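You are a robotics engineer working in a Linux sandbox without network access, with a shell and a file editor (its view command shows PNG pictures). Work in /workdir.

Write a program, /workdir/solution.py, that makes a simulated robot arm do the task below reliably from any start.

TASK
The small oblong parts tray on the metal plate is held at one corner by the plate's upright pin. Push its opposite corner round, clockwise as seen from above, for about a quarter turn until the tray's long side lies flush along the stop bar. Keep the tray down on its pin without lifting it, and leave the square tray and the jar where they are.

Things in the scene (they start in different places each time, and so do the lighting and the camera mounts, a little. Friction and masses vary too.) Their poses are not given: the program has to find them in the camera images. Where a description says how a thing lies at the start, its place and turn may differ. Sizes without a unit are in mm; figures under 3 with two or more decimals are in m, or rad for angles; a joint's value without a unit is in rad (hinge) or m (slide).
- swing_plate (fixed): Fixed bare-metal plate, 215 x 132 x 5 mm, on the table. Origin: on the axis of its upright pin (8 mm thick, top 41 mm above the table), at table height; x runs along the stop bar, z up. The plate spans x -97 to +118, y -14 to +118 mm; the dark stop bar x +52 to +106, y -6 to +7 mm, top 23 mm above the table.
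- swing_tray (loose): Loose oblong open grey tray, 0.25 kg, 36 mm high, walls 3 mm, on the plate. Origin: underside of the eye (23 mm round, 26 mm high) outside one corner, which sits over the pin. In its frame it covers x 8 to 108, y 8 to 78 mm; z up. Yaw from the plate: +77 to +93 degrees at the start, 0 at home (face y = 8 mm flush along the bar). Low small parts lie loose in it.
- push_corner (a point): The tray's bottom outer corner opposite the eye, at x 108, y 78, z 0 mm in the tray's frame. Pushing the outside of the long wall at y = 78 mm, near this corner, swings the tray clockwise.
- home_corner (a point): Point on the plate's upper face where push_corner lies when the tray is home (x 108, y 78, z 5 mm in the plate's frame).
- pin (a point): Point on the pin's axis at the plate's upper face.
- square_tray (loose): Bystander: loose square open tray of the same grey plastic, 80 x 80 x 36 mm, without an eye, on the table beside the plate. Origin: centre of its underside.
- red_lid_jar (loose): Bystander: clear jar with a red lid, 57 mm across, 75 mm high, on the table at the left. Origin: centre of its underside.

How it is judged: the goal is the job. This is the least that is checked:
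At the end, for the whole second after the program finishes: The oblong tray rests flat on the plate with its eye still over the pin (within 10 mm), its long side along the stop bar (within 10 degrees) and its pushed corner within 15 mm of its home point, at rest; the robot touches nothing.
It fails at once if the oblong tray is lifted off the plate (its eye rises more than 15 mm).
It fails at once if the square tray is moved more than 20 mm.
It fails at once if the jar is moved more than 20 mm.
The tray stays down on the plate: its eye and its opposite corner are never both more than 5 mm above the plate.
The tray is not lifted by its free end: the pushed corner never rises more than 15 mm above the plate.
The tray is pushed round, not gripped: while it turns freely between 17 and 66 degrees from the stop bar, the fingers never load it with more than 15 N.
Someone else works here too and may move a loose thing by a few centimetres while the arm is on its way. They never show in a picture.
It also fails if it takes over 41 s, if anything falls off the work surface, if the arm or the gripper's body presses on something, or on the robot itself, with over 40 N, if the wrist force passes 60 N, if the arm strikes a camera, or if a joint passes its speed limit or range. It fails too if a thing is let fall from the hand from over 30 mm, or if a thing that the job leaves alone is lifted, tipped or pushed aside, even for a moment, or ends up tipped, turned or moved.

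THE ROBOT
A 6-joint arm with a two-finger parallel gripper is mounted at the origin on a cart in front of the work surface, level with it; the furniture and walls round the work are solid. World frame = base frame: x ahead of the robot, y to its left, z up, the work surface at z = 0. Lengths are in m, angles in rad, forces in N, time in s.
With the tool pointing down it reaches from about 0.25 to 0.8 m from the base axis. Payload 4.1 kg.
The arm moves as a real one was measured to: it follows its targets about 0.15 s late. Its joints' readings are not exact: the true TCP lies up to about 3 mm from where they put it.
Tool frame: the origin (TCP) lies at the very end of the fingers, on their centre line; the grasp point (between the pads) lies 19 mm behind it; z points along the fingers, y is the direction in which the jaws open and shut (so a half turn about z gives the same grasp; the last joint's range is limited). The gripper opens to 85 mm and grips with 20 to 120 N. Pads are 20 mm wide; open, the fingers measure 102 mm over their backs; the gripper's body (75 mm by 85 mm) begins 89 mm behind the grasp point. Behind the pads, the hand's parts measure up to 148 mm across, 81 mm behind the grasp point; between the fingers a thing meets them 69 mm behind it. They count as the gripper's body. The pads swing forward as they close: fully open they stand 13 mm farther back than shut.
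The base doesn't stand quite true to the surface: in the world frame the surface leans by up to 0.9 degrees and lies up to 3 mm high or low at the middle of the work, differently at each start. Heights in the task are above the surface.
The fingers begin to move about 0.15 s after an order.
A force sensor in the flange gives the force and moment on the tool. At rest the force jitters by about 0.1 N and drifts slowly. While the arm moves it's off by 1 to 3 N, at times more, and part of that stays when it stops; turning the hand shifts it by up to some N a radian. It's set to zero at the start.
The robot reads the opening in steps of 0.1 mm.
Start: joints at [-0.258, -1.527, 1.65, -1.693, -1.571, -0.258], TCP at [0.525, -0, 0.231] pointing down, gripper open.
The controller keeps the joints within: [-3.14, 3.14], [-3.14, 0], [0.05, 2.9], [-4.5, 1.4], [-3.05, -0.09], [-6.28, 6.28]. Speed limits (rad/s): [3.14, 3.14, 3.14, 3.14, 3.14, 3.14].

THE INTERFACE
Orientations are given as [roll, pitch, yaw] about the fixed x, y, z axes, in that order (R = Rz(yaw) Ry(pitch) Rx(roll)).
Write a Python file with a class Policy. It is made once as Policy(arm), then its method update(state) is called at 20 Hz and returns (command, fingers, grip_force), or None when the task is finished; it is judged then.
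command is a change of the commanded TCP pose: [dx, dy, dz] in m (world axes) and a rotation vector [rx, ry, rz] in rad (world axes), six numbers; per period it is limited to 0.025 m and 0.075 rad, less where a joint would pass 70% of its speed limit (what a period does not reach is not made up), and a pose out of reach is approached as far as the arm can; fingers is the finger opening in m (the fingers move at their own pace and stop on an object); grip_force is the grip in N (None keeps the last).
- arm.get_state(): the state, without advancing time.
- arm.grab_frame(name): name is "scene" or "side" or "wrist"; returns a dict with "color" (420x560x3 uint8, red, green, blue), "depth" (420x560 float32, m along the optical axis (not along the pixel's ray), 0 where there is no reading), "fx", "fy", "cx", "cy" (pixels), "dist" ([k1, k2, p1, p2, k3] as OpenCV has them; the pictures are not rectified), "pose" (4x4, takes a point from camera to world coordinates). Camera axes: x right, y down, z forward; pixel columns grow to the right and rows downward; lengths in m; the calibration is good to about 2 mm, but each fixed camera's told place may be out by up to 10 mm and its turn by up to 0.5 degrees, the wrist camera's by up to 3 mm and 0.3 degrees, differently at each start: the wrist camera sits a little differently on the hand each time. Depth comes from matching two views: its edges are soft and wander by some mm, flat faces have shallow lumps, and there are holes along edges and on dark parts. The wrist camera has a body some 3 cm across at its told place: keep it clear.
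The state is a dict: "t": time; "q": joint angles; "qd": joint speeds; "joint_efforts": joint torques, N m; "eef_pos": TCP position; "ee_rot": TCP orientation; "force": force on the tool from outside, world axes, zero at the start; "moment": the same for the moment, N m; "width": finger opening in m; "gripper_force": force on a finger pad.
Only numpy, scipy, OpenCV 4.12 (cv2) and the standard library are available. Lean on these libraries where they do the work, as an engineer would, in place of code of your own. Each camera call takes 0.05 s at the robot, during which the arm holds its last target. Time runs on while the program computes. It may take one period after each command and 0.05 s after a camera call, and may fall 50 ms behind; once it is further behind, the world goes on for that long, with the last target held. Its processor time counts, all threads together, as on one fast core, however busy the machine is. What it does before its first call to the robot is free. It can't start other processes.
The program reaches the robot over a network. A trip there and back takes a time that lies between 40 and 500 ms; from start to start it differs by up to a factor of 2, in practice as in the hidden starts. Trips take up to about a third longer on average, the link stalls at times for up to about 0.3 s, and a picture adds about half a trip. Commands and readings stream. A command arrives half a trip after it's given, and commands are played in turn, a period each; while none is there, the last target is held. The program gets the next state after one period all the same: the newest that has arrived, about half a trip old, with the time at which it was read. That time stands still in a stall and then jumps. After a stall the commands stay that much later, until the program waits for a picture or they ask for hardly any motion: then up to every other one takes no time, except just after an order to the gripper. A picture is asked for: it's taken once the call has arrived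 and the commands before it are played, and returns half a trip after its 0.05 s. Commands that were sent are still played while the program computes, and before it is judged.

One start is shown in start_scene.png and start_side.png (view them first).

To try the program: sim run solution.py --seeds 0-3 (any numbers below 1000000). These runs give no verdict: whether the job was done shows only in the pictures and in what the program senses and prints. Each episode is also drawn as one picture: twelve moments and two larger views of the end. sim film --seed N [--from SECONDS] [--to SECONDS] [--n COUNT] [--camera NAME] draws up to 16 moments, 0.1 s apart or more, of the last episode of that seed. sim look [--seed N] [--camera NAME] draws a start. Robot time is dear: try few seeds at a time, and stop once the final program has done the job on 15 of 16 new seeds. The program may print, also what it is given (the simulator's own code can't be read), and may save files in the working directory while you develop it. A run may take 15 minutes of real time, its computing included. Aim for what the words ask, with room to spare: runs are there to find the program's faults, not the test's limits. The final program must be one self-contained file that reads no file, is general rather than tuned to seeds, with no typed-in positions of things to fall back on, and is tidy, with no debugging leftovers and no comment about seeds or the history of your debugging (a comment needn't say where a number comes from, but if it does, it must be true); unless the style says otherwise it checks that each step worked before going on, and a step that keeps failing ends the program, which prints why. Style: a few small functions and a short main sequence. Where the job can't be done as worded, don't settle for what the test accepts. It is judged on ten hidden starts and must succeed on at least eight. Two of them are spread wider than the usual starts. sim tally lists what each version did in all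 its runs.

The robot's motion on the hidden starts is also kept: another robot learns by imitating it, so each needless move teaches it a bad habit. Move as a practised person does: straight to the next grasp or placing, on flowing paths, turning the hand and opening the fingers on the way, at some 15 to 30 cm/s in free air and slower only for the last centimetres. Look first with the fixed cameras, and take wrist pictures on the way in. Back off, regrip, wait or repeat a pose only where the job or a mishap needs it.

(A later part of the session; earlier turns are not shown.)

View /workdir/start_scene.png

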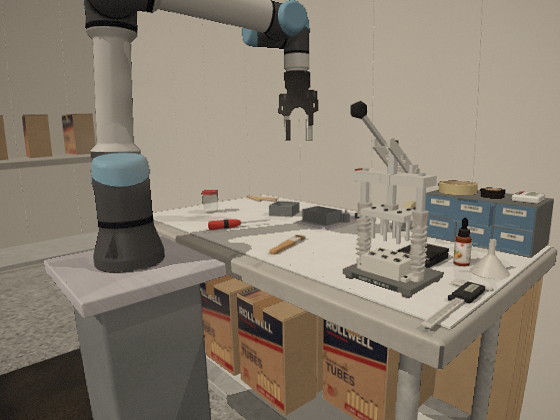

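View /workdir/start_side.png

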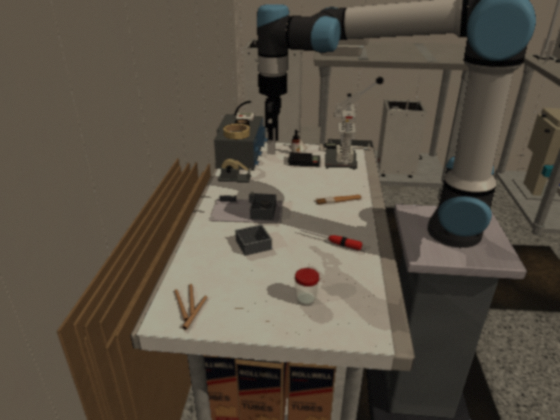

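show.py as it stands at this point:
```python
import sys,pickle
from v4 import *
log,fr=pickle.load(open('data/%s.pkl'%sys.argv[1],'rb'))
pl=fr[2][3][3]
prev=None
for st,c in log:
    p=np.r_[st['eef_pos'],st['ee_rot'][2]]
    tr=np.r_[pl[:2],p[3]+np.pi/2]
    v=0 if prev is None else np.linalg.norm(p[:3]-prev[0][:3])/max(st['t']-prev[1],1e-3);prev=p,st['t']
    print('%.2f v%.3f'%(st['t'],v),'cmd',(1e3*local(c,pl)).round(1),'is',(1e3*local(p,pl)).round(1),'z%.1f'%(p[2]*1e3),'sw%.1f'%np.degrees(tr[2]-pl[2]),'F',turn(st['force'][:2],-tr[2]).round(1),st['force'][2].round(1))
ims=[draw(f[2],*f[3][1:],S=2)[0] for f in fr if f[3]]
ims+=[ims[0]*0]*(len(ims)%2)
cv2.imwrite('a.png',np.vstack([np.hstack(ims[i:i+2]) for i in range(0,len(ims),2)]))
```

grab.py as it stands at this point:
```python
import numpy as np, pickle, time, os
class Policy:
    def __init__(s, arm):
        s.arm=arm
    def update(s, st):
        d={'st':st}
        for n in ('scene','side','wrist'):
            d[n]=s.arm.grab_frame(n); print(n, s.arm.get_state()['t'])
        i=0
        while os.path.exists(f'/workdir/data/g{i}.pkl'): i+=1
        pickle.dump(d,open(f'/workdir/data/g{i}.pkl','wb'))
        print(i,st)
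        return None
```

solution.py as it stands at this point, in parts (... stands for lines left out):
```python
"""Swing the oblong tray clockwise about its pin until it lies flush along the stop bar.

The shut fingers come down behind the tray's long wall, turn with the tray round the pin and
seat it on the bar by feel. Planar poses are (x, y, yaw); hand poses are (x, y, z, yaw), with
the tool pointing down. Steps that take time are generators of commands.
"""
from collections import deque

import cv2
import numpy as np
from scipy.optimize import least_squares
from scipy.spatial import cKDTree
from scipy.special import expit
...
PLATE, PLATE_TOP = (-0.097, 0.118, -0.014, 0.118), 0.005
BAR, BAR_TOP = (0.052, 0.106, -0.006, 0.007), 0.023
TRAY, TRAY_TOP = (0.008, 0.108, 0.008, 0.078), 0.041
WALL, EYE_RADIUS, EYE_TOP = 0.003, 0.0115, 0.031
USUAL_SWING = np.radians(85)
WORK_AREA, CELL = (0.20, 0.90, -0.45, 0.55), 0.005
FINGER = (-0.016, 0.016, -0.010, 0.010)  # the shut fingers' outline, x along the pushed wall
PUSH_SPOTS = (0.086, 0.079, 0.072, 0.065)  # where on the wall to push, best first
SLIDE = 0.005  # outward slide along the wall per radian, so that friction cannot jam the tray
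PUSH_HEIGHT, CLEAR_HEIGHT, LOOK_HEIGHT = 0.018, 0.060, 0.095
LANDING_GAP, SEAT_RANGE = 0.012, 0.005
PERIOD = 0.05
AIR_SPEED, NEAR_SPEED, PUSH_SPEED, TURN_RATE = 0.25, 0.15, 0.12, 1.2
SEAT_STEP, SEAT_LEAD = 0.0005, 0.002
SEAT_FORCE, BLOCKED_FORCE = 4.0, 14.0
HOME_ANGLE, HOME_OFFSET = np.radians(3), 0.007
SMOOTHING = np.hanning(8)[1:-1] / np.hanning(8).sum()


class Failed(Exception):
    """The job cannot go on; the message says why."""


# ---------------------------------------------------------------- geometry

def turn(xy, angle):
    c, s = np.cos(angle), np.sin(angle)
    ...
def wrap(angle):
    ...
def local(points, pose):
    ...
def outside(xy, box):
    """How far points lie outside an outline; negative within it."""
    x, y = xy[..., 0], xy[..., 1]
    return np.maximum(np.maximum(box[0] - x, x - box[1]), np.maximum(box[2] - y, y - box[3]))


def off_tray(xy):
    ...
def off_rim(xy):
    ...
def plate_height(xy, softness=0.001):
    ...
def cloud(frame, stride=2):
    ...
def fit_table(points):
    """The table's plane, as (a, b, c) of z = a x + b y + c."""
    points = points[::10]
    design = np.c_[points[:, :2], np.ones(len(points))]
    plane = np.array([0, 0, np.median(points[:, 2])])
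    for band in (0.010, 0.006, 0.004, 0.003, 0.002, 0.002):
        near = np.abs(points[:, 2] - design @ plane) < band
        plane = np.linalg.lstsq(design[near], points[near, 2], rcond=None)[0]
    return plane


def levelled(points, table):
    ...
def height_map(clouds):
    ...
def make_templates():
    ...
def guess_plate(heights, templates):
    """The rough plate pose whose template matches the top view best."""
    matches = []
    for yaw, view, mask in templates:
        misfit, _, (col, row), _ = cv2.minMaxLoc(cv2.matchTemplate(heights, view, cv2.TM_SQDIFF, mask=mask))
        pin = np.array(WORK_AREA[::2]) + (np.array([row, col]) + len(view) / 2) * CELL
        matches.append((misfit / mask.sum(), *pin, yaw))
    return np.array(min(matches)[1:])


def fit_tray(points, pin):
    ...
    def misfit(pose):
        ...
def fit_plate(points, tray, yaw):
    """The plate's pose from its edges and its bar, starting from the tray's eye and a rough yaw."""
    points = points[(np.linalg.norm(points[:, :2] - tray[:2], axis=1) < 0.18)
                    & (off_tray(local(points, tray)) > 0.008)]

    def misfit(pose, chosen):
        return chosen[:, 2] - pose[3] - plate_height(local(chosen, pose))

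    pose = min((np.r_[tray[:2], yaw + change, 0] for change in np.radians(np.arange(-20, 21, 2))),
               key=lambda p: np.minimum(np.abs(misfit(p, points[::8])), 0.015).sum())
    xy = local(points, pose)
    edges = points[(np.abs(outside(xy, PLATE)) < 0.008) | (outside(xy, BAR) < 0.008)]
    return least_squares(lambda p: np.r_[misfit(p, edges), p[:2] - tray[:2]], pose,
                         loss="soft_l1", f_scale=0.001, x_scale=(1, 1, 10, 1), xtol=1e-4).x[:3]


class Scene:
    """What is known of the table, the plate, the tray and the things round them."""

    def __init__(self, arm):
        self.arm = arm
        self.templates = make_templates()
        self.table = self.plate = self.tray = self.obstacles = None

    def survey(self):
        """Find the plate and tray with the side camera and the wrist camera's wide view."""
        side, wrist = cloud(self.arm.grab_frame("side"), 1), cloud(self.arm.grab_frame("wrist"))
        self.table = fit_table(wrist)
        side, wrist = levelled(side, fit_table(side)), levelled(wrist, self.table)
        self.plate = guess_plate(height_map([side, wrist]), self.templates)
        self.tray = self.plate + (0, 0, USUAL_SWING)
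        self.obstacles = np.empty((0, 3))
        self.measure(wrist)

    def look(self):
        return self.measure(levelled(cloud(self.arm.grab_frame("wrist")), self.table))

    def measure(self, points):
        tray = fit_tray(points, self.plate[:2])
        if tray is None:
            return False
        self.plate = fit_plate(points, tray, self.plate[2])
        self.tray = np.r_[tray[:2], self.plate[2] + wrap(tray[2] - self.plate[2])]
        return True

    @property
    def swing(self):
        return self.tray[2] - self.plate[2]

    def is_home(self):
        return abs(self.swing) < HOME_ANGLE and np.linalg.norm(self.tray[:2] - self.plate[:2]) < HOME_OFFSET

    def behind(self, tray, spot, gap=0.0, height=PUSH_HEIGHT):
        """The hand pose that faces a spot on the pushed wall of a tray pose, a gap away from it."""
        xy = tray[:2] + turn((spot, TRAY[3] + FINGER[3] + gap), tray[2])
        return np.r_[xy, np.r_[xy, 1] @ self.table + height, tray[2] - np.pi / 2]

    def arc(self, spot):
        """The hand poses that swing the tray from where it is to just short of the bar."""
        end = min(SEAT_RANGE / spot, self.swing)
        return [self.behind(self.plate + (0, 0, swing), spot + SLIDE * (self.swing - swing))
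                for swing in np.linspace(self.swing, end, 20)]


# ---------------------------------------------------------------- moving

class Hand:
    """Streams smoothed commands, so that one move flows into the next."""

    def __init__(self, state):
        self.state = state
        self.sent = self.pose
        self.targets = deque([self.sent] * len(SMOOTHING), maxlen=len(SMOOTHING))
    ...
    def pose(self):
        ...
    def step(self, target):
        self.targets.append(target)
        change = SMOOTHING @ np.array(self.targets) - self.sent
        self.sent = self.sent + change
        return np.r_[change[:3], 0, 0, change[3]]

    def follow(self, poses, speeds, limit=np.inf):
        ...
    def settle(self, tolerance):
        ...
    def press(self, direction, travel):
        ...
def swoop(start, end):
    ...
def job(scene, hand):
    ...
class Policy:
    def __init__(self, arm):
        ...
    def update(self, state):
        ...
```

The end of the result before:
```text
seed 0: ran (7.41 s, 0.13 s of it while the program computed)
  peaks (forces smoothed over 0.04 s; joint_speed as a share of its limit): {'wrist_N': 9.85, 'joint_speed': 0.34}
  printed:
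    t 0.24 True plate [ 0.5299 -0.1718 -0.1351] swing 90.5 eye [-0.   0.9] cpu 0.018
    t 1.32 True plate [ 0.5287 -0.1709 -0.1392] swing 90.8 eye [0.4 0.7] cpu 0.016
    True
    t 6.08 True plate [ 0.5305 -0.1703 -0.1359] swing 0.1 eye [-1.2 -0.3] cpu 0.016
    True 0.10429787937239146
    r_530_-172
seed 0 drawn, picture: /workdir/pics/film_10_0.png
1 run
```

```bash
cd /workdir; python show.py r_530_-172
```

View /workdir/a.png

View /workdir/pics/film_10_0.png

```text
0.00 v0.000 cmd [-27.7 168.4] is [-27.4 168.8] z231.2 sw98.0 F [0. 0.] 0.0
0.43 v0.000 cmd [-29.2 166.7] is [-27.3 168.8] z231.2 sw98.0 F [0.1 0.1] -0.1
0.48 v0.000 cmd [-32.4 163. ] is [-27.4 168.8] z231.2 sw98.0 F [-0.2 -0.1] -0.2
0.53 v0.002 cmd [-37.3 157.3] is [-27.4 168.7] z231.1 sw98.0 F [0.3 0.1] 0.0
0.58 v0.009 cmd [-43.2 150.4] is [-27.6 168.4] z230.8 sw97.9 F [0.5 0.2] -0.2
0.63 v0.032 cmd [-49.4 143.2] is [-28.5 167.4] z229.9 sw97.9 F [ 0.9 -0.6] 0.1
0.68 v0.065 cmd [-55.5 136.2] is [-29.9 165.7] z228.3 sw97.7 F [ 1.2 -0.1] 0.8
0.72 v0.106 cmd [-61.3 129.4] is [-32.2 162.9] z225.8 sw97.5 F [ 0.8 -0.5] 0.6
0.77 v0.151 cmd [-67.  122.9] is [-36.1 158.3] z221.3 sw97.1 F [0.6 0.5] 1.7
0.83 v0.194 cmd [-72.4 116.7] is [-42.7 150.5] z213.5 sw96.4 F [0.  0.4] 0.9
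0.88 v0.218 cmd [-77.5 110.7] is [-48.3 144. ] z206.6 sw95.9 F [-0.2  0.2] -0.0
0.93 v0.228 cmd [-82.2 105.2] is [-53.  138.4] z200.5 sw95.4 F [-0.  -0.4] -0.5
0.97 v0.233 cmd [-86.6 100.2] is [-58.6 131.8] z192.8 sw94.8 F [-0.1  0.4] 0.0
1.03 v0.237 cmd [-90.4  95.8] is [-65.1 124.2] z183.2 sw94.2 F [ 0.8 -0.6] 1.1
1.08 v0.238 cmd [-93.6  92. ] is [-70.4 118. ] z174.5 sw93.6 F [ 0.9 -0.2] 0.7
1.13 v0.239 cmd [-96.2  89.1] is [-75.5 112.1] z165.5 sw93.1 F [ 0.7 -0.9] 0.2
1.18 v0.239 cmd [-98.  87.] is [-80.2 106.7] z156.0 sw92.7 F [-0.3 -0.9] 0.5
1.38 v0.210 cmd [-99.2  85.7] is [-93.9  91.7] z119.3 sw91.3 F [ 0.5 -0.5] -1.4
1.43 v0.081 cmd [-99.8  85.2] is [-95.1  90.4] z115.6 sw91.2 F [-0.3 -0.7] 0.3
1.48 v0.076 cmd [-100.2   85.1] is [-95.5  89.5] z112.6 sw91.2 F [ 0.2 -0.8] 1.5
1.53 v0.119 cmd [-100.5   85.1] is [-96.5  88.1] z105.9 sw91.0 F [ 0.4 -0.1] 1.1
1.57 v0.153 cmd [-100.7   85.2] is [-97.3  87.1] z99.7 sw91.0 F [ 0.2 -0.4] 0.8
1.62 v0.164 cmd [-100.8   85.2] is [-98.3  86.3] z91.5 sw90.9 F [ 0.5 -0.8] 1.0
1.68 v0.153 cmd [-100.8   85.2] is [-99.3  85.7] z82.7 sw90.8 F [-0.1 -0.3] -0.2
1.73 v0.137 cmd [-100.8   85.2] is [-99.8  85.4] z75.9 sw90.8 F [ 0.4 -1.1] -0.1
1.78 v0.128 cmd [-100.8   85.2] is [-100.1   85.3] z69.5 sw90.8 F [0.1 0.6] 0.0
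1.83 v0.123 cmd [-100.7   85.2] is [-100.3   85.2] z63.4 sw90.8 F [ 0.1 -0.6] 0.1
1.88 v0.120 cmd [-99.9  85.2] is [-100.5   85.2] z57.4 sw90.8 F [-0.1 -1.1] 0.0
1.93 v0.119 cmd [-97.8  85.2] is [-100.6   85.2] z52.4 sw90.8 F [ 0.4 -1.6] 0.1
1.98 v0.118 cmd [-94.4  85.7] is [-100.6   85.2] z45.5 sw90.8 F [-0.3 -0.9] 0.2
2.03 v0.116 cmd [-90.   87.1] is [-100.5   85.2] z39.7 sw90.8 F [ 0.5 -1.2] 0.2
2.08 v0.109 cmd [-85.3  89.6] is [-100.1   85.2] z34.3 sw90.8 F [-0.3 -0.1] 0.0
2.13 v0.095 cmd [-80.8  93. ] is [-98.9  85.3] z29.7 sw90.8 F [ 0.1 -0.1] -0.0
2.18 v0.083 cmd [-76.3  96.8] is [-96.9  85.6] z26.0 sw90.5 F [-0.   0.5] -0.4
2.23 v0.079 cmd [-71.7 100.4] is [-93.9  86.3] z23.6 sw89.9 F [-0.1  0.2] -0.3
2.28 v0.086 cmd [-66.9 103.9] is [-90.1  87.8] z22.2 sw88.8 F [ 0.2 -0.7] -0.0
2.32 v0.094 cmd [-62.  107.1] is [-87.4  89.3] z21.6 sw87.8 F [0.1 1.8] 3.6
2.38 v0.102 cmd [-56.9 110. ] is [-82.4  92.5] z21.1 sw85.6 F [-0.6  0.7] 0.9
2.43 v0.110 cmd [-51.7 112.8] is [-77.2  96.2] z20.8 sw83.0 F [-0.1 -0.2] 0.7
2.48 v0.114 cmd [-46.4 115.2] is [-72.6  99.7] z20.7 sw80.5 F [0.2 0.9] 1.6
2.52 v0.116 cmd [-41.  117.4] is [-68.7 102.4] z20.7 sw78.4 F [0.1 1. ] 2.1
2.58 v0.117 cmd [-35.4 119.4] is [-62.9 106.1] z20.7 sw75.4 F [ 0.6 -0.2] 2.0
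2.63 v0.117 cmd [-29.8 121.1] is [-57.9 109.1] z20.7 sw72.8 F [ 0.1 -1. ] 1.6
2.67 v0.117 cmd [-24.1 122.5] is [-53.6 111.4] z20.7 sw70.6 F [ 0.4 -1.7] 0.6
2.73 v0.117 cmd [-18.3 123.7] is [-48.3 113.9] z20.7 sw68.0 F [ 0.6 -2.1] -0.3
2.78 v0.117 cmd [-12.5 124.6] is [-42.  116.5] z20.7 sw64.9 F [ 0.8 -3.1] -0.3
2.83 v0.117 cmd [ -6.6 125.2] is [-37.4 118.2] z20.8 sw62.7 F [ 0.4 -2.2] 1.2
2.88 v0.117 cmd [ -0.8 125.5] is [-30.9 120.3] z20.8 sw59.7 F [-0.1 -3.5] 1.1
2.92 v0.117 cmd [  5.1 125.6] is [-26.2 121.6] z20.8 sw57.5 F [ 1.  -4.1] 0.6
2.98 v0.118 cmd [ 11.  125.4] is [-19.5 123. ] z20.8 sw54.4 F [ 0.1 -3.9] 1.2
3.03 v0.117 cmd [ 16.8 124.9] is [-13.7 124. ] z20.8 sw51.8 F [ 0.8 -4.5] 1.8
3.08 v0.117 cmd [ 22.7 124.1] is [ -7.9 124.7] z20.8 sw49.2 F [ 1.8 -4. ] 0.9
3.12 v0.117 cmd [ 28.5 123.1] is [ -3. 125.] z20.8 sw47.0 F [ 1.  -4.5] -0.1
3.18 v0.117 cmd [ 34.2 121.8] is [  3.8 125.2] z20.7 sw43.9 F [ 0.7 -5.1] -0.1
3.23 v0.117 cmd [ 39.9 120.2] is [  9.7 125. ] z20.7 sw41.3 F [ 1.4 -5.7] -0.3
3.28 v0.117 cmd [ 45.5 118.4] is [ 15.5 124.6] z20.7 sw38.7 F [ 1.7 -5.6] 0.1
3.33 v0.117 cmd [ 50.9 116.3] is [ 21.3 124. ] z20.7 sw36.1 F [ 1.9 -5.9] -0.2
3.38 v0.117 cmd [ 56.3 114. ] is [ 27.1 123. ] z20.7 sw33.5 F [ 1.9 -5.7] -0.2
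3.42 v0.118 cmd [ 61.6 111.4] is [ 31.9 121.9] z20.6 sw31.4 F [ 1.8 -5.9] 0.6
3.48 v0.117 cmd [ 66.8 108.6] is [ 37.6 120.5] z20.6 sw28.8 F [ 2.6 -5.8] -0.1
3.53 v0.117 cmd [ 71.8 105.5] is [ 44.1 118.5] z20.6 sw25.8 F [ 3.5 -6. ] -0.8
3.58 v0.117 cmd [ 76.7 102.2] is [ 48.7 116.9] z20.6 sw23.6 F [ 3.1 -6.6] 0.1
3.63 v0.117 cmd [81.2 99. ] is [ 55.  114.2] z20.6 sw20.6 F [ 2.7 -6.5] -1.0
3.68 v0.117 cmd [84.8 96.2] is [ 60.3 111.7] z20.5 sw18.0 F [ 3.7 -6.7] 0.2
3.73 v0.117 cmd [87.1 94.3] is [ 64.6 109.4] z20.5 sw15.9 F [ 2.9 -6.8] 0.0
3.78 v0.117 cmd [88.1 93.5] is [ 70.5 106. ] z20.4 sw12.9 F [ 4.2 -7.4] 0.5
3.83 v0.113 cmd [88.4 93.3] is [ 75.3 102.9] z20.4 sw10.4 F [ 4.9 -7.5] 0.4
3.88 v0.103 cmd [88.4 93.3] is [ 78.8 100.4] z20.4 sw8.6 F [ 5.5 -7. ] 0.1
3.93 v0.085 cmd [88.4 93.3] is [82.8 97.5] z20.3 sw6.4 F [ 4.6 -7.1] -0.8
3.98 v0.062 cmd [88.4 93.3] is [84.8 96. ] z20.3 sw5.3 F [ 5.4 -7.7] -0.1
4.03 v0.038 cmd [88.4 93.3] is [86.6 94.6] z20.3 sw4.3 F [ 4.9 -7.1] 0.3
4.08 v0.021 cmd [88.4 93.3] is [87.4 94. ] z20.2 sw3.9 F [ 5.3 -7.6] -0.1
4.13 v0.010 cmd [88.4 93.2] is [87.8 93.7] z20.2 sw3.6 F [ 5.6 -8. ] 0.0
4.18 v0.006 cmd [88.4 92.9] is [88.1 93.5] z20.2 sw3.5 F [ 5.3 -7.4] -0.4
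4.22 v0.003 cmd [88.4 92.5] is [88.2 93.4] z20.2 sw3.4 F [ 5.4 -7.3] -0.1
4.28 v0.002 cmd [88.4 92. ] is [88.2 93.4] z20.2 sw3.4 F [ 5.4 -7.1] -0.6
4.33 v0.002 cmd [88.4 91.5] is [88.3 93.3] z20.3 sw3.4 F [ 5.4 -7.1] -0.7
4.38 v0.003 cmd [88.4 91. ] is [88.3 93.2] z20.3 sw3.3 F [ 5.7 -7. ] -0.8
4.43 v0.005 cmd [88.4 90.5] is [88.3 92.9] z20.3 sw3.3 F [ 5.7 -6.7] -0.8
4.47 v0.007 cmd [88.4 90.1] is [88.4 92.6] z20.2 sw3.3 F [ 6.1 -6.5] -1.0
4.53 v0.008 cmd [88.4 89.7] is [88.4 92.2] z20.3 sw3.3 F [ 5.9 -6.8] -0.9
4.58 v0.009 cmd [88.4 89.4] is [88.4 91.7] z20.2 sw3.3 F [ 6.1 -6.9] -0.7
4.63 v0.010 cmd [88.4 89.3] is [88.4 91.2] z20.3 sw3.3 F [ 6.  -6.8] -0.7
4.68 v0.009 cmd [88.4 89.2] is [88.4 90.8] z20.3 sw3.3 F [ 5.7 -7.2] -0.5
4.72 v0.009 cmd [88.4 88.9] is [88.4 90.4] z20.2 sw3.3 F [ 6.2 -6.7] -0.9
4.78 v0.007 cmd [88.4 88.5] is [88.3 90. ] z20.2 sw3.3 F [ 5.9 -6.9] -1.1
4.83 v0.005 cmd [88.4 88. ] is [88.4 89.7] z20.2 sw3.3 F [ 6.7 -6.3] -1.1
4.88 v0.003 cmd [88.4 87.5] is [88.4 89.6] z20.3 sw3.3 F [ 7.1 -5.9] -1.0
4.93 v0.004 cmd [88.4 87. ] is [88.5 89.4] z20.3 sw3.3 F [ 7.7 -5.2] -1.2
4.98 v0.005 cmd [88.4 86.6] is [88.5 89.2] z20.3 sw3.3 F [ 8.3 -4.9] -1.4
5.03 v0.006 cmd [88.4 86.2] is [88.6 88.9] z20.3 sw3.3 F [ 9.  -4.5] -1.4
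5.08 v0.007 cmd [88.4 85.9] is [88.7 88.6] z20.4 sw3.4 F [ 9.9 -3.8] -1.3
5.12 v0.007 cmd [88.4 86. ] is [88.7 88.3] z20.4 sw3.4 F [ 9.9 -3.4] -1.4
5.18 v0.008 cmd [88.4 86.6] is [88.8 87.8] z20.5 sw3.4 F [11.1 -2.9] -1.4
5.23 v0.007 cmd [88.4 88.1] is [88.9 87.5] z20.5 sw3.4 F [11.6 -1.4] -0.5
5.28 v0.002 cmd [88.4 90.3] is [88.9 87.4] z20.5 sw3.4 F [11.7  0.4] -0.6
5.33 v0.000 cmd [88.4 92.6] is [88.9 87.4] z20.5 sw3.4 F [11.7  0.6] -0.6
5.38 v0.004 cmd [88.4 94.4] is [88.9 87.6] z20.5 sw3.4 F [11.6 -1.8] -0.8
5.43 v0.008 cmd [88.4 95.4] is [88.8 88. ] z20.5 sw3.4 F [ 9.2 -5.1] -1.2
5.47 v0.017 cmd [88.4 95.7] is [88.5 88.5] z20.5 sw3.3 F [ 5.4 -8.3] -0.4
5.53 v0.035 cmd [88.4 95.8] is [88.2 90.4] z21.8 sw3.3 F [ 6.  -8.3] -1.1
5.58 v0.066 cmd [88.4 95.8] is [88.1 92.2] z24.6 sw3.3 F [ 5.5 -8. ] -1.3
5.62 v0.099 cmd [88.4 95.8] is [88.1 93.2] z27.7 sw3.3 F [ 5.3 -7.5] -1.5
5.68 v0.146 cmd [88.4 95.8] is [88.1 94.6] z37.4 sw3.3 F [ 6.3 -7.4] -0.9
5.73 v0.192 cmd [88.4 95.8] is [88.3 95.1] z46.9 sw3.3 F [ 6.6 -8.2] 0.2
5.78 v0.211 cmd [88.4 95.8] is [88.5 95.4] z57.5 sw3.3 F [ 6.4 -8.9] 0.2
5.83 v0.203 cmd [88.4 95.8] is [88.7 95.6] z67.6 sw3.3 F [ 6.4 -8.3] -0.1
5.88 v0.171 cmd [88.4 95.8] is [88.9 95.6] z76.2 sw3.3 F [ 6.1 -8.7] 1.5
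5.92 v0.128 cmd [88.4 95.8] is [88.9 95.7] z81.5 sw3.3 F [ 6.4 -7.8] 1.5
```

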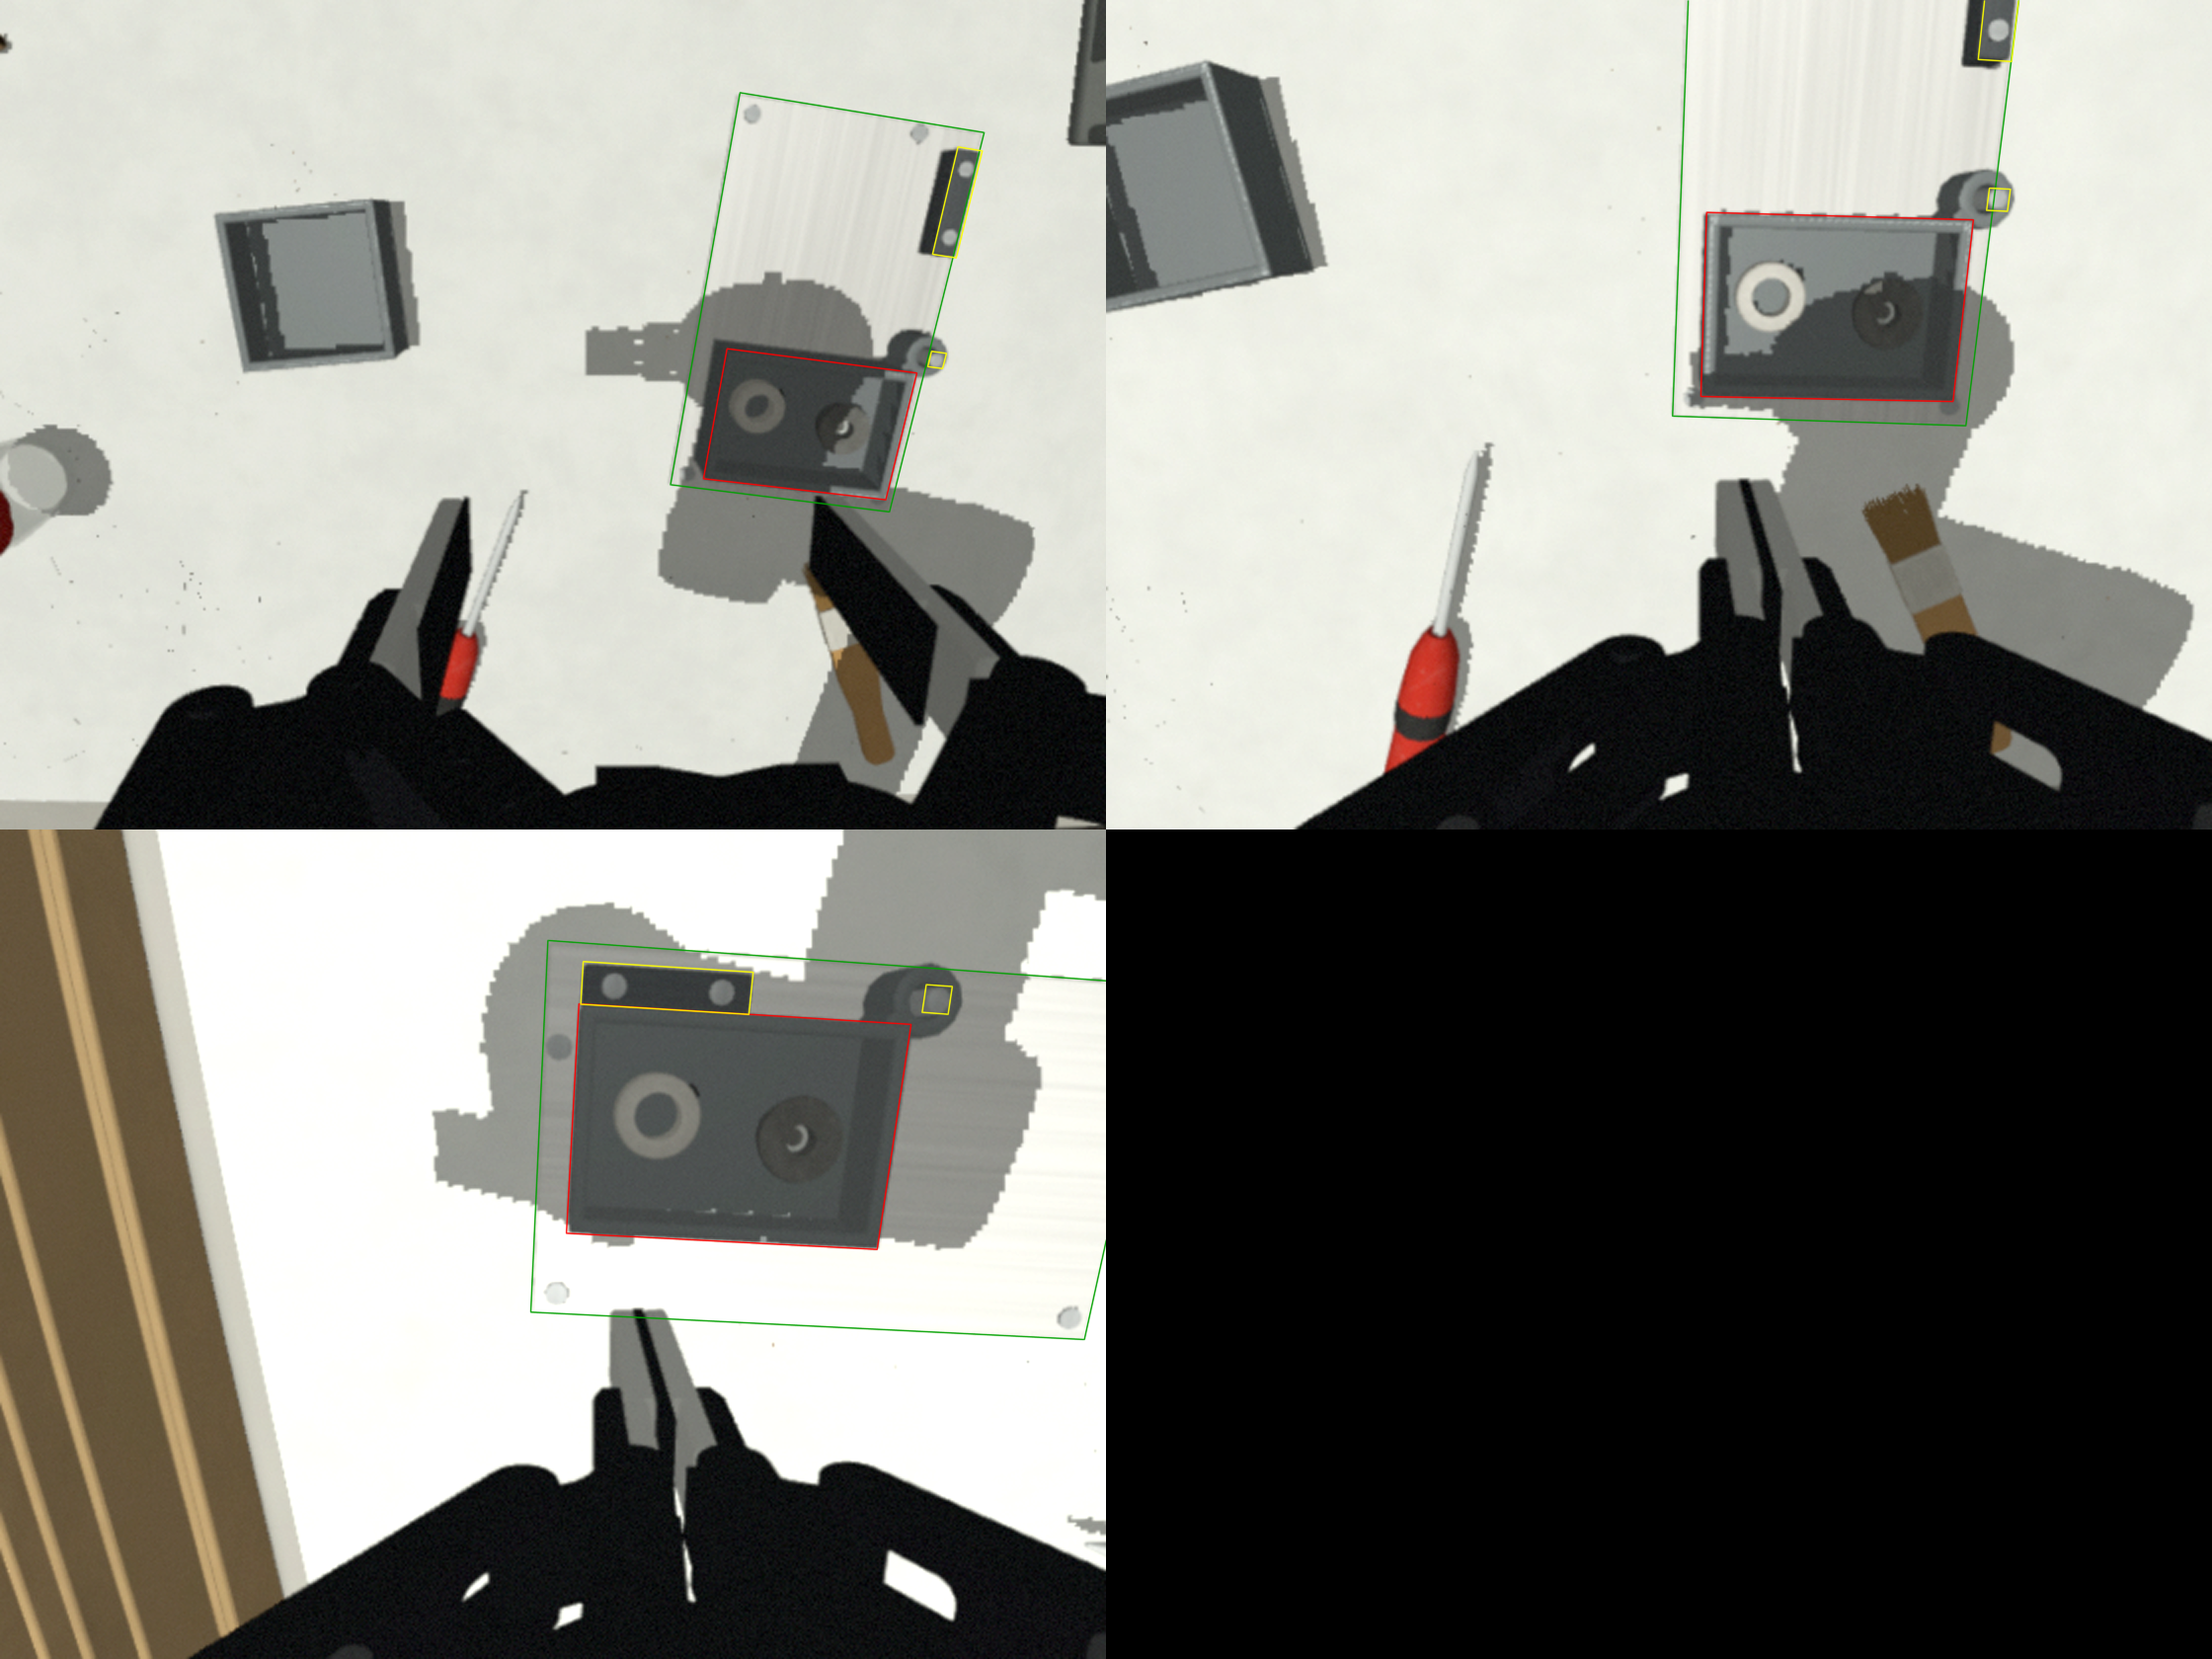

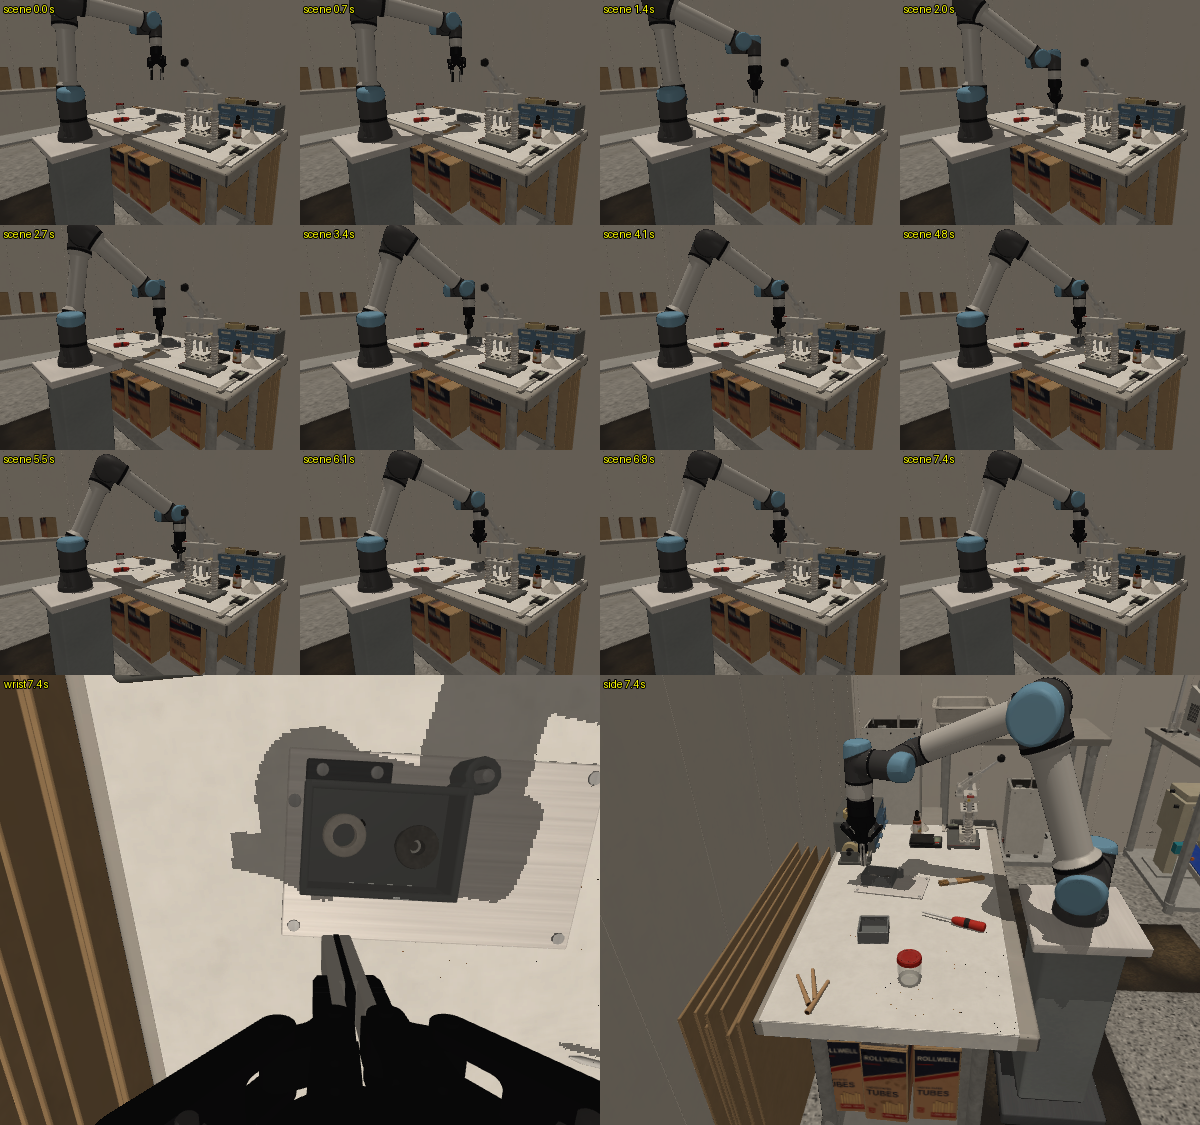

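```bash
cd /workdir; cat > solution.py <<'E'
"""Swing the oblong tray clockwise about its pin until it lies flush along the stop bar.

The shut fingers come down behind the tray's long wall, turn with the tray round the pin and
seat it on the bar by feel. Planar poses are (x, y, yaw); hand poses are (x, y, z, yaw), with
the tool pointing down. Steps that move the arm are generators of commands.
"""
from collections import deque

import cv2
import numpy as np
from scipy.optimize import least_squares
from scipy.special import expit

# Outlines are (x min, x max, y min, y max) in their owner's frame; heights are above the table.
PLATE, PLATE_TOP = (-0.097, 0.118, -0.014, 0.118), 0.005
BAR, BAR_TOP = (0.052, 0.106, -0.006, 0.007), 0.023
TRAY, TRAY_TOP = (0.008, 0.108, 0.008, 0.078), 0.041
WALL, EYE_RADIUS, EYE_TOP = 0.003, 0.0115, 0.031
FINGERS = (-0.010, 0.010, -0.016, 0.016)  # shut, up to the jar's height
USUAL_SWING = np.radians(85)  # the tray's yaw from the plate at the start

WORK_AREA, CEILING, CELL = (0.20, 0.90, -0.50, 0.55), 0.085, 0.005
SIDE_NOISE, WRIST_NOISE = 0.006, 0.004  # how closely each camera's top view can match a template

# Ways to push, best first: (distance along the wall from the eye, fingertip height).
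PUSHES = [(along, height) for height in (0.018, 0.028) for along in (0.086, 0.079, 0.072, 0.065)]
SLIDE = 0.005  # the fingers slide outwards this far per radian, so that friction cannot jam the tray
LOOK_HEIGHT, CLEAR_HEIGHT, LANDING_GAP, CLEARANCE = 0.085, 0.060, 0.012, 0.006
SEAT_DIRECTION = np.array([0.45, -0.89])  # in the plate's frame, between the arc and square to the bar
SEAT_RANGE, SEAT_LEAD, SEAT_FORCE, BLOCKED_FORCE = 0.005, 0.003, 4.0, 12.0
HOME_SWING, HOME_OFFSET = np.radians(2.5), 0.007

PERIOD, GRIP, TRIES = 0.05, 20.0, 3
AIR_SPEED, PUSH_SPEED, BACK_SPEED, SEAT_SPEED, TURN_RATE = 0.25, 0.13, 0.07, 0.010, 1.2
SMOOTHING = np.hanning(8)[1:-1] / np.hanning(8).sum()


class Failed(Exception):
    """The job cannot go on; the message says why."""


# ---------------------------------------------------------------- geometry

def turn(xy, angle):
    c, s = np.cos(angle), np.sin(angle)
    return np.asarray(xy) @ np.array([[c, s], [-s, c]])


def local(points, pose):
    """The points' xy in the frame of a planar pose or a hand pose."""
    return turn(points[..., :2] - pose[:2], -pose[-1])


def outside(xy, box):
    """How far points lie outside an outline; negative within it."""
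    x, y = xy[..., 0], xy[..., 1]
    return np.maximum(np.maximum(box[0] - x, x - box[1]), np.maximum(box[2] - y, y - box[3]))


def off_tray(xy):
    return np.minimum(outside(xy, TRAY), np.linalg.norm(xy, axis=-1) - EYE_RADIUS)


def off_rim(xy):
    return outside(xy, TRAY) + WALL / 2


def plate_height(xy, softness=0.001):
    return (PLATE_TOP * expit(-outside(xy, PLATE) / softness)
            + (BAR_TOP - PLATE_TOP) * expit(-outside(xy, BAR) / softness))


def clearance(points, box, poses):
    """How near an outline comes to the points along a path, a few stray points aside."""
    if len(points) < 8:
        return np.inf
    return np.sort(np.min([outside(local(points, pose), box) for pose in poses], axis=0))[7]


# ---------------------------------------------------------------- seeing

def cloud(frame, stride=2):
    """World points low over the work area, without the hand and the depth blur round it."""
    depth = frame["depth"][::stride, ::stride]
    pixels = stride * np.dstack(np.indices(depth.shape, np.float32)[::-1]).reshape(-1, 1, 2)
    matrix = np.array([[frame["fx"], 0, frame["cx"]], [0, frame["fy"], frame["cy"]], [0, 0, 1]])
    rays = cv2.undistortPoints(pixels, matrix, np.asarray(frame["dist"], float)).reshape(*depth.shape, 2)
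    points = np.dstack([rays * depth[..., None], depth]) @ frame["pose"][:3, :3].T + frame["pose"][:3, 3]
    tall = cv2.dilate(np.uint8((depth > 0) & (points[..., 2] > CEILING)), np.ones((7, 7), np.uint8))
    return points[(depth > 0) & (tall == 0) & (points[..., 2] > -0.03) & (outside(points, WORK_AREA) < 0)]


def fit_table(points):
    """The table's plane, as (a, b, c) of z = a x + b y + c."""
    points = points[::10]
    design = np.c_[points[:, :2], np.ones(len(points))]
    plane = np.array([0, 0, np.median(points[:, 2])])
    for band in (0.010, 0.006, 0.004, 0.003, 0.002, 0.002):
        near = np.abs(points[:, 2] - design @ plane) < band
        plane = np.linalg.lstsq(design[near], points[near, 2], rcond=None)[0]
    return plane


def levelled(points, table):
    return np.c_[points[:, :2], points[:, 2] - points[:, :2] @ table[:2] - table[2]]


def top_view(side, wrist):
    """Soft heights over the work area and their weights; the wrist camera overrules the side one."""
    edges = [np.arange(WORK_AREA[i], WORK_AREA[i + 1], CELL) for i in (0, 2)]
    heights, seen, weights = 0.0, False, SIDE_NOISE ** -2
    for points, noise in ((side, SIDE_NOISE), (wrist, WRIST_NOISE)):
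        count = np.histogram2d(*points[:, :2].T, edges)[0]
        total = np.histogram2d(*points[:, :2].T, edges, weights=points[:, 2])[0]
        heights = np.where(count > 0, total / np.maximum(count, 1), heights)
        weights = np.where(count > 0, noise ** -2, weights)
        seen = seen | (count > 0)
    cover = cv2.GaussianBlur(seen.astype(float), (0, 0), 1.0)
    return cv2.GaussianBlur(heights, (0, 0), 1.0) / np.maximum(cover, 0.02), weights


def make_templates():
    """For each yaw, the top view of the plate with its tray, centred on the pin.

    Its channels, correlated with those in guess_plate, give the weighted mean squared misfit.
    """
    grid = np.stack(np.meshgrid(*[np.arange(-28, 29) * CELL] * 2, indexing="ij"), axis=-1)
    templates = {}
    for yaw in np.radians(np.arange(-180, 180, 7.5)):
        on_plate, on_tray = turn(grid, -yaw), turn(grid, -yaw - USUAL_SWING)
        view = plate_height(on_plate)
        view[outside(on_tray, TRAY) < 0] = 0.014
        view[np.abs(off_rim(on_tray)) < CELL] = 0.034
        view[np.linalg.norm(grid, axis=-1) < EYE_RADIUS] = EYE_TOP
        view = cv2.GaussianBlur(view, (0, 0), 1.0)
        mask = outside(on_plate, PLATE) < 0.015
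        templates[yaw] = np.float32(np.dstack([mask, -2 * mask * view, mask * view ** 2]) / mask.sum())
    return templates


def guess_plate(heights, weights, templates):
    """The rough plate pose whose template matches the top view best."""
    image = np.float32(np.dstack([weights * heights ** 2, weights * heights, weights]))
    matches = []
    for yaw, template in templates.items():
        misfit, _, (col, row), _ = cv2.minMaxLoc(cv2.matchTemplate(image, template, cv2.TM_CCORR))
        pin = np.array(WORK_AREA[::2]) + (np.array([row, col]) + len(template) / 2) * CELL
        matches.append((misfit, *pin, yaw))
    return np.array(min(matches)[1:])


def fit_tray(points, plate):
    """The tray's pose from its rim, at any swing about the pin; None unless most of the rim fits."""
    reach = np.linalg.norm(points[:, :2] - plate[:2], axis=1)
    rim = points[(np.abs(points[:, 2] - TRAY_TOP) < 0.008) & (reach > 0.016) & (reach < 0.15)]
    if len(rim) < 50:
        return None

    def misfit(pose):
        return off_rim(local(rim, pose))

    pose = min((plate + (0, 0, swing) for swing in np.radians(np.arange(-20, 180, 4))),
               key=lambda p: np.minimum(np.abs(misfit(p)), 0.015).sum())
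    for scale in (0.008, 0.002):
        pose = least_squares(misfit, pose, loss="cauchy", f_scale=scale, x_scale=(1, 1, 10), xtol=1e-4).x
    xy = local(rim[np.abs(misfit(pose)) < 0.004], pose) - np.reshape(TRAY, (2, 2)).mean(axis=1)
    sectors = np.histogram(np.arctan2(xy[:, 1], xy[:, 0]), 36, (-np.pi, np.pi))[0]
    return pose if np.mean(sectors > 0) > 0.7 else None


def fit_plate(points, tray, yaw):
    """The plate's pose from its edges and its bar, starting from the tray's eye and a rough yaw."""
    points = points[(np.linalg.norm(points[:, :2] - tray[:2], axis=1) < 0.18)
                    & (off_tray(local(points, tray)) > 0.008)]

    def misfit(fit, chosen):
        return chosen[:, 2] - fit[3] - plate_height(local(chosen, fit[:3]))

    fit = min((np.r_[tray[:2], yaw + change, 0] for change in np.radians(np.arange(-20, 21, 2))),
              key=lambda f: np.minimum(np.abs(misfit(f, points[::8])), 0.015).sum())
    xy = local(points, fit[:3])
    edges = points[(np.abs(outside(xy, PLATE)) < 0.008) | (outside(xy, BAR) < 0.008)]
    return least_squares(lambda f: np.r_[misfit(f, edges), f[:2] - tray[:2]], fit,
                         loss="soft_l1", f_scale=0.001, x_scale=(1, 1, 10, 1), xtol=1e-4).x[:3]


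class Scene:
    """What is known of the table, the plate, the tray and the things near the tray's path."""

    def __init__(self, arm):
        self.arm = arm
        self.templates = make_templates()
        self.surveyed = np.empty((0, 3))
        self.table = self.plate = self.tray = self.obstacles = None

    @property
    def swing(self):
        return self.tray[2] - self.plate[2]

    def is_home(self):
        return abs(self.swing) < HOME_SWING and np.linalg.norm(self.tray[:2] - self.plate[:2]) < HOME_OFFSET

    def survey(self):
        """Search the whole work area with the side camera and the raised wrist camera."""
        side, wrist = cloud(self.arm.grab_frame("side"), 1), cloud(self.arm.grab_frame("wrist"))
        self.table = fit_table(wrist)
        side, wrist = levelled(side, fit_table(side)), levelled(wrist, self.table)
        self.surveyed = np.vstack([self.surveyed, wrist])
        self.plate = guess_plate(*top_view(side, self.surveyed), self.templates)
        self.tray = self.plate + (0, 0, USUAL_SWING)
        self.measure(wrist)

    def look(self):
        """Measure afresh with the wrist camera; False if the tray is not seen."""
        return self.measure(levelled(cloud(self.arm.grab_frame("wrist")), self.table))

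    def measure(self, points):
        tray = fit_tray(points, self.plate)
        if tray is None:
            return False
        self.tray, self.plate = tray, fit_plate(points, tray, self.plate[2])
        near = points[(points[:, 2] > 0.012) & (np.linalg.norm(points[:, :2] - tray[:2], axis=1) < 0.17)]
        self.obstacles = near[(off_tray(local(near, tray)) > 0.014)
                              & (outside(local(near, self.plate), BAR) > 0.014)]
        return True


# ---------------------------------------------------------------- planning

def behind(scene, tray, along, height, gap=0.0):
    """The hand pose that faces the pushed wall of a tray pose, a gap away from it."""
    xy = tray[:2] + turn((along, TRAY[3] + FINGERS[1] + gap), tray[2])
    return np.r_[xy, np.r_[xy, 1] @ scene.table + height, tray[2] - np.pi / 2]


def swoop(start, end):
    """Hand poses on a curve that sets out towards the end pose and arrives from above."""
    bend = end + (0, 0, max(0.5 * (start[2] - end[2]), 0), 0)
    s = np.linspace(0, 1, 12)[1:, None]
    return (1 - s) ** 2 * start + 2 * s * (1 - s) * bend + s ** 2 * end


def plan_push(scene):
    """Hand poses down behind the wall and round the pin to just short of the bar, clear of other things."""
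    swings = np.linspace(scene.swing, min(SEAT_RANGE / PUSHES[0][0], scene.swing), 20)
    trays = [scene.plate + (0, 0, swing) for swing in swings]
    plans = []
    for along, height in PUSHES:
        path = [behind(scene, scene.tray, along, z, LANDING_GAP) for z in (CLEAR_HEIGHT, height)]
        path += [behind(scene, tray, along + SLIDE * (scene.tray[2] - tray[2]), height) for tray in trays]
        room = clearance(scene.obstacles[scene.obstacles[:, 2] > height - CLEARANCE], FINGERS, path)
        plans.append((min(room, CLEARANCE), path))
    room, path = max(plans, key=lambda plan: plan[0])
    if min(room, clearance(scene.obstacles, TRAY, trays)) < -0.003:
        raise Failed("something stands in the way of the swing")
    return path


# ---------------------------------------------------------------- moving

class Hand:
    """Streams smoothed commands, so that one move flows into the next."""

    def __init__(self, arm):
        self.arm = arm
        self.sent = np.r_[self.read("eef_pos"), self.read("ee_rot")[2]]
        self.targets = deque([self.sent] * len(SMOOTHING), maxlen=len(SMOOTHING))

    @property
    def target(self):
        return self.targets[-1]

    def read(self, name):
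        return self.arm.get_state()[name]

    def step(self, target):
        self.targets.append(target)
        change = SMOOTHING @ np.array(self.targets) - self.sent
        self.sent = self.sent + change
        return np.r_[change[:3], 0, 0, change[3]]

    def halt(self):
        """Give up the part of the way that the hand has not made yet."""
        self.targets.extend([np.r_[self.read("eef_pos"), self.sent[3]]] * len(SMOOTHING))
        self.sent, change = self.sent, None

    def follow(self, poses, speeds, force_limit=np.inf):
        """Pass through the poses; False if the force jumps by more than the limit on the way."""
        poses = np.vstack([self.target, *poses])
        legs = np.diff(poses, axis=0)
        durations = np.maximum(np.linalg.norm(legs[:, :3], axis=1) / speeds, np.abs(legs[:, 3]) / TURN_RATE)
        times = np.r_[0, np.cumsum(durations)]
        forces = deque(maxlen=8)  # a short memory, as the reading drifts when the hand turns
        for t in np.linspace(0, times[-1], int(times[-1] / PERIOD) + 2)[1:]:
            forces.append(self.read("force"))
            if np.linalg.norm(forces[-1] - forces[0]) > force_limit:
                return False
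            yield self.step(np.array([np.interp(t, times, axis) for axis in poses.T]))
        return True

    def hold_until(self, done, complaint):
        for _ in range(round(2.0 / PERIOD)):
            if done():
                return
            yield self.step(self.target)
        raise Failed(complaint)

    def settle(self):
        yield from self.hold_until(lambda: np.linalg.norm(self.read("eef_pos") - self.target[:3]) < 0.005,
                                   "the arm does not reach its target")


def approach(scene, hand):
    """Bring the shut fingers over the pushed wall and measure the tray on the way in."""
    for _ in range(TRIES):
        hover = behind(scene, scene.tray, PUSHES[0][0], LOOK_HEIGHT, LANDING_GAP)
        yield from hand.follow(swoop(hand.target, hover), AIR_SPEED)
        if scene.look():
            yield from hand.hold_until(lambda: hand.read("width") < 0.02, "the fingers do not shut")
            return
        yield from hand.follow([hover + (0, 0, 0.15, 0)], AIR_SPEED)
        yield from hand.settle()
        scene.survey()
    raise Failed("the oblong tray is not to be seen on the plate")


def seat(scene, hand):
    """Creep on until the bar is felt. Past the expected place the target stays close to the hand."""
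    start, rest = hand.target, hand.read("force")
    direction, normal = turn([SEAT_DIRECTION, (0, 1)], scene.plate[2])
    travel = 0.0
    for _ in range(round(4.0 / PERIOD)):
        made, force = (hand.read("eef_pos") - start[:3])[:2] @ direction, hand.read("force")
        if made < -0.002:
            rest = (rest + force) / 2
        if (force - rest)[:2] @ normal > SEAT_FORCE or made > 3 * SEAT_RANGE:
            return
        travel = min(travel + SEAT_SPEED * PERIOD, max(made + SEAT_LEAD, SEAT_RANGE))
        yield hand.step(start + np.r_[travel * direction, 0, 0])


def withdraw(scene, hand):
    """Ease off the wall, so as not to drag the tray up, and rise clear of it."""
    back = np.r_[hand.read("eef_pos"), hand.target[3]] + np.r_[turn((-0.008, 0), hand.target[3]), 0, 0]
    above = np.r_[back[:2], np.r_[back[:2], 1] @ scene.table + LOOK_HEIGHT + 0.015, back[3]]
    yield from hand.follow([back, above], np.array([BACK_SPEED, AIR_SPEED]))
    yield from hand.settle()


def swing_tray_home(scene, hand):
    scene.survey()
    for _ in range(TRIES):
        yield from approach(scene, hand)
        if (yield from hand.follow(plan_push(scene), PUSH_SPEED, BLOCKED_FORCE)):
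            yield from seat(scene, hand)
        yield from withdraw(scene, hand)
        if scene.look() and scene.is_home():
            return
    raise Failed(f"the tray will not seat: last seen {np.degrees(scene.swing):.1f} degrees from the bar")


class Policy:
    def __init__(self, arm):
        self.scene, self.hand = Scene(arm), Hand(arm)
        self.commands = swing_tray_home(self.scene, self.hand)

    def update(self, state):
        try:
            return next(self.commands), 0.0, GRIP
        except StopIteration:
            print(f"Done: the tray lies {np.degrees(self.scene.swing):.1f} degrees from the bar.")
        except Failed as reason:
            print("Stopped:", reason)
        return None
E
python - <<'E'
s=open('/workdir/solution.py').read()
s=s.replace('''        """Give up the part of the way that the hand has not made yet."""
        self.targets.extend([np.r_[self.read("eef_pos"), self.sent[3]]] * len(SMOOTHING))
        self.sent, change = self.sent, None
''','''        """Give up the part of the way that the hand has not made yet."""
        here = np.r_[self.read("eef_pos"), self.sent[3]]
        self.targets.extend([here] * len(SMOOTHING))
''')
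s=s.replace('''        change = SMOOTHING @ np.array(self.targets) - self.sent
''','''        change = SMOOTHING @ np.array(self.targets) - self.sent
        change *= MAX_STEP / max(np.linalg.norm(change[:3]), MAX_STEP)
''')
s=s.replace("PERIOD, GRIP, TRIES = 0.05, 20.0, 3","PERIOD, MAX_STEP, GRIP, TRIES = 0.05, 0.02, 20.0, 3")
s=s.replace('''    back = np.r_[hand.read("eef_pos"), hand.target[3]] + np.r_[turn((-0.008, 0), hand.target[3]), 0, 0]
''','''    hand.halt()
    back = hand.target + np.r_[turn((-0.008, 0), hand.target[3]), 0, 0]
''')
open('/workdir/solution.py','w').write(s)
E
cat > v5.py <<'E'
import pickle,time
from solution import *
import solution as S
np.set_printoptions(precision=4,suppress=True,linewidth=160)
T=make_templates()
for i in range(8):
    d=pickle.load(open(f'data/g{i}.pkl','rb'))
    class A:
        def grab_frame(s,n): return d[n]
    sc=Scene(A());t=time.process_time();sc.survey();t=time.process_time()-t
    s=cloud(d['side'],1);s=levelled(s,fit_table(s));w=sc.surveyed
    xy=local(w,sc.tray);out=[]
    for keep in (w[:,0]>0, xy[:,0]<60e-3, xy[:,1]<.03, outside(xy,TRAY)>.02, np.linalg.norm(xy-[.03,0],axis=1)>.17):
        g=guess_plate(*top_view(s,w[keep]),T);out.append((round(1e3*np.linalg.norm(g[:2]-sc.plate[:2])),round(np.degrees(g[2]-sc.plate[2]))))
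    print(i,sc.plate,np.degrees(sc.swing).round(1),'%.2f'%t,out,len(sc.obstacles))
E
OMP_NUM_THREADS=1 python v5.py
```

```text
0 [ 0.5296 -0.1717 -0.1339] 90.2 0.20 [(9, 0), (9, 0), (7, 0), (2, 0), (9, 0)] 87
1 [0.4727 0.1913 0.2383] 82.8 0.19 [(6, 1), (5, -6), (4, 1), (4, 1), (24, -6)] 127
2 [ 0.5805 -0.1062 -0.1063] 83.9 0.19 [(3, -1), (2, -1), (2, -1), (12, -1), (17, -1)] 46
3 [0.5231 0.0724 0.0948] 83.5 0.19 [(1, 2), (1, 2), (1, 2), (7, 2), (15, -5)] 61
4 [ 0.536   0.1431 -0.031 ] 85.0 0.19 [(5, 2), (2, 2), (2, 2), (6, 2), (11, 2)] 42
5 [ 0.5592 -0.1804  0.0072] 77.3 0.18 [(4, 0), (4, 0), (4, 0), (4, 0), (3, -8)] 109
6 [ 0.5572 -0.1216 -0.1002] 83.0 0.19 [(1, -2), (1, -2), (1, -2), (1, -2), (17, -2)] 161
7 [ 0.4346  0.1928 -0.0557] 81.8 0.18 [(5, -4), (2, -4), (8, 3), (9, -4), (28, 3)] 149
```

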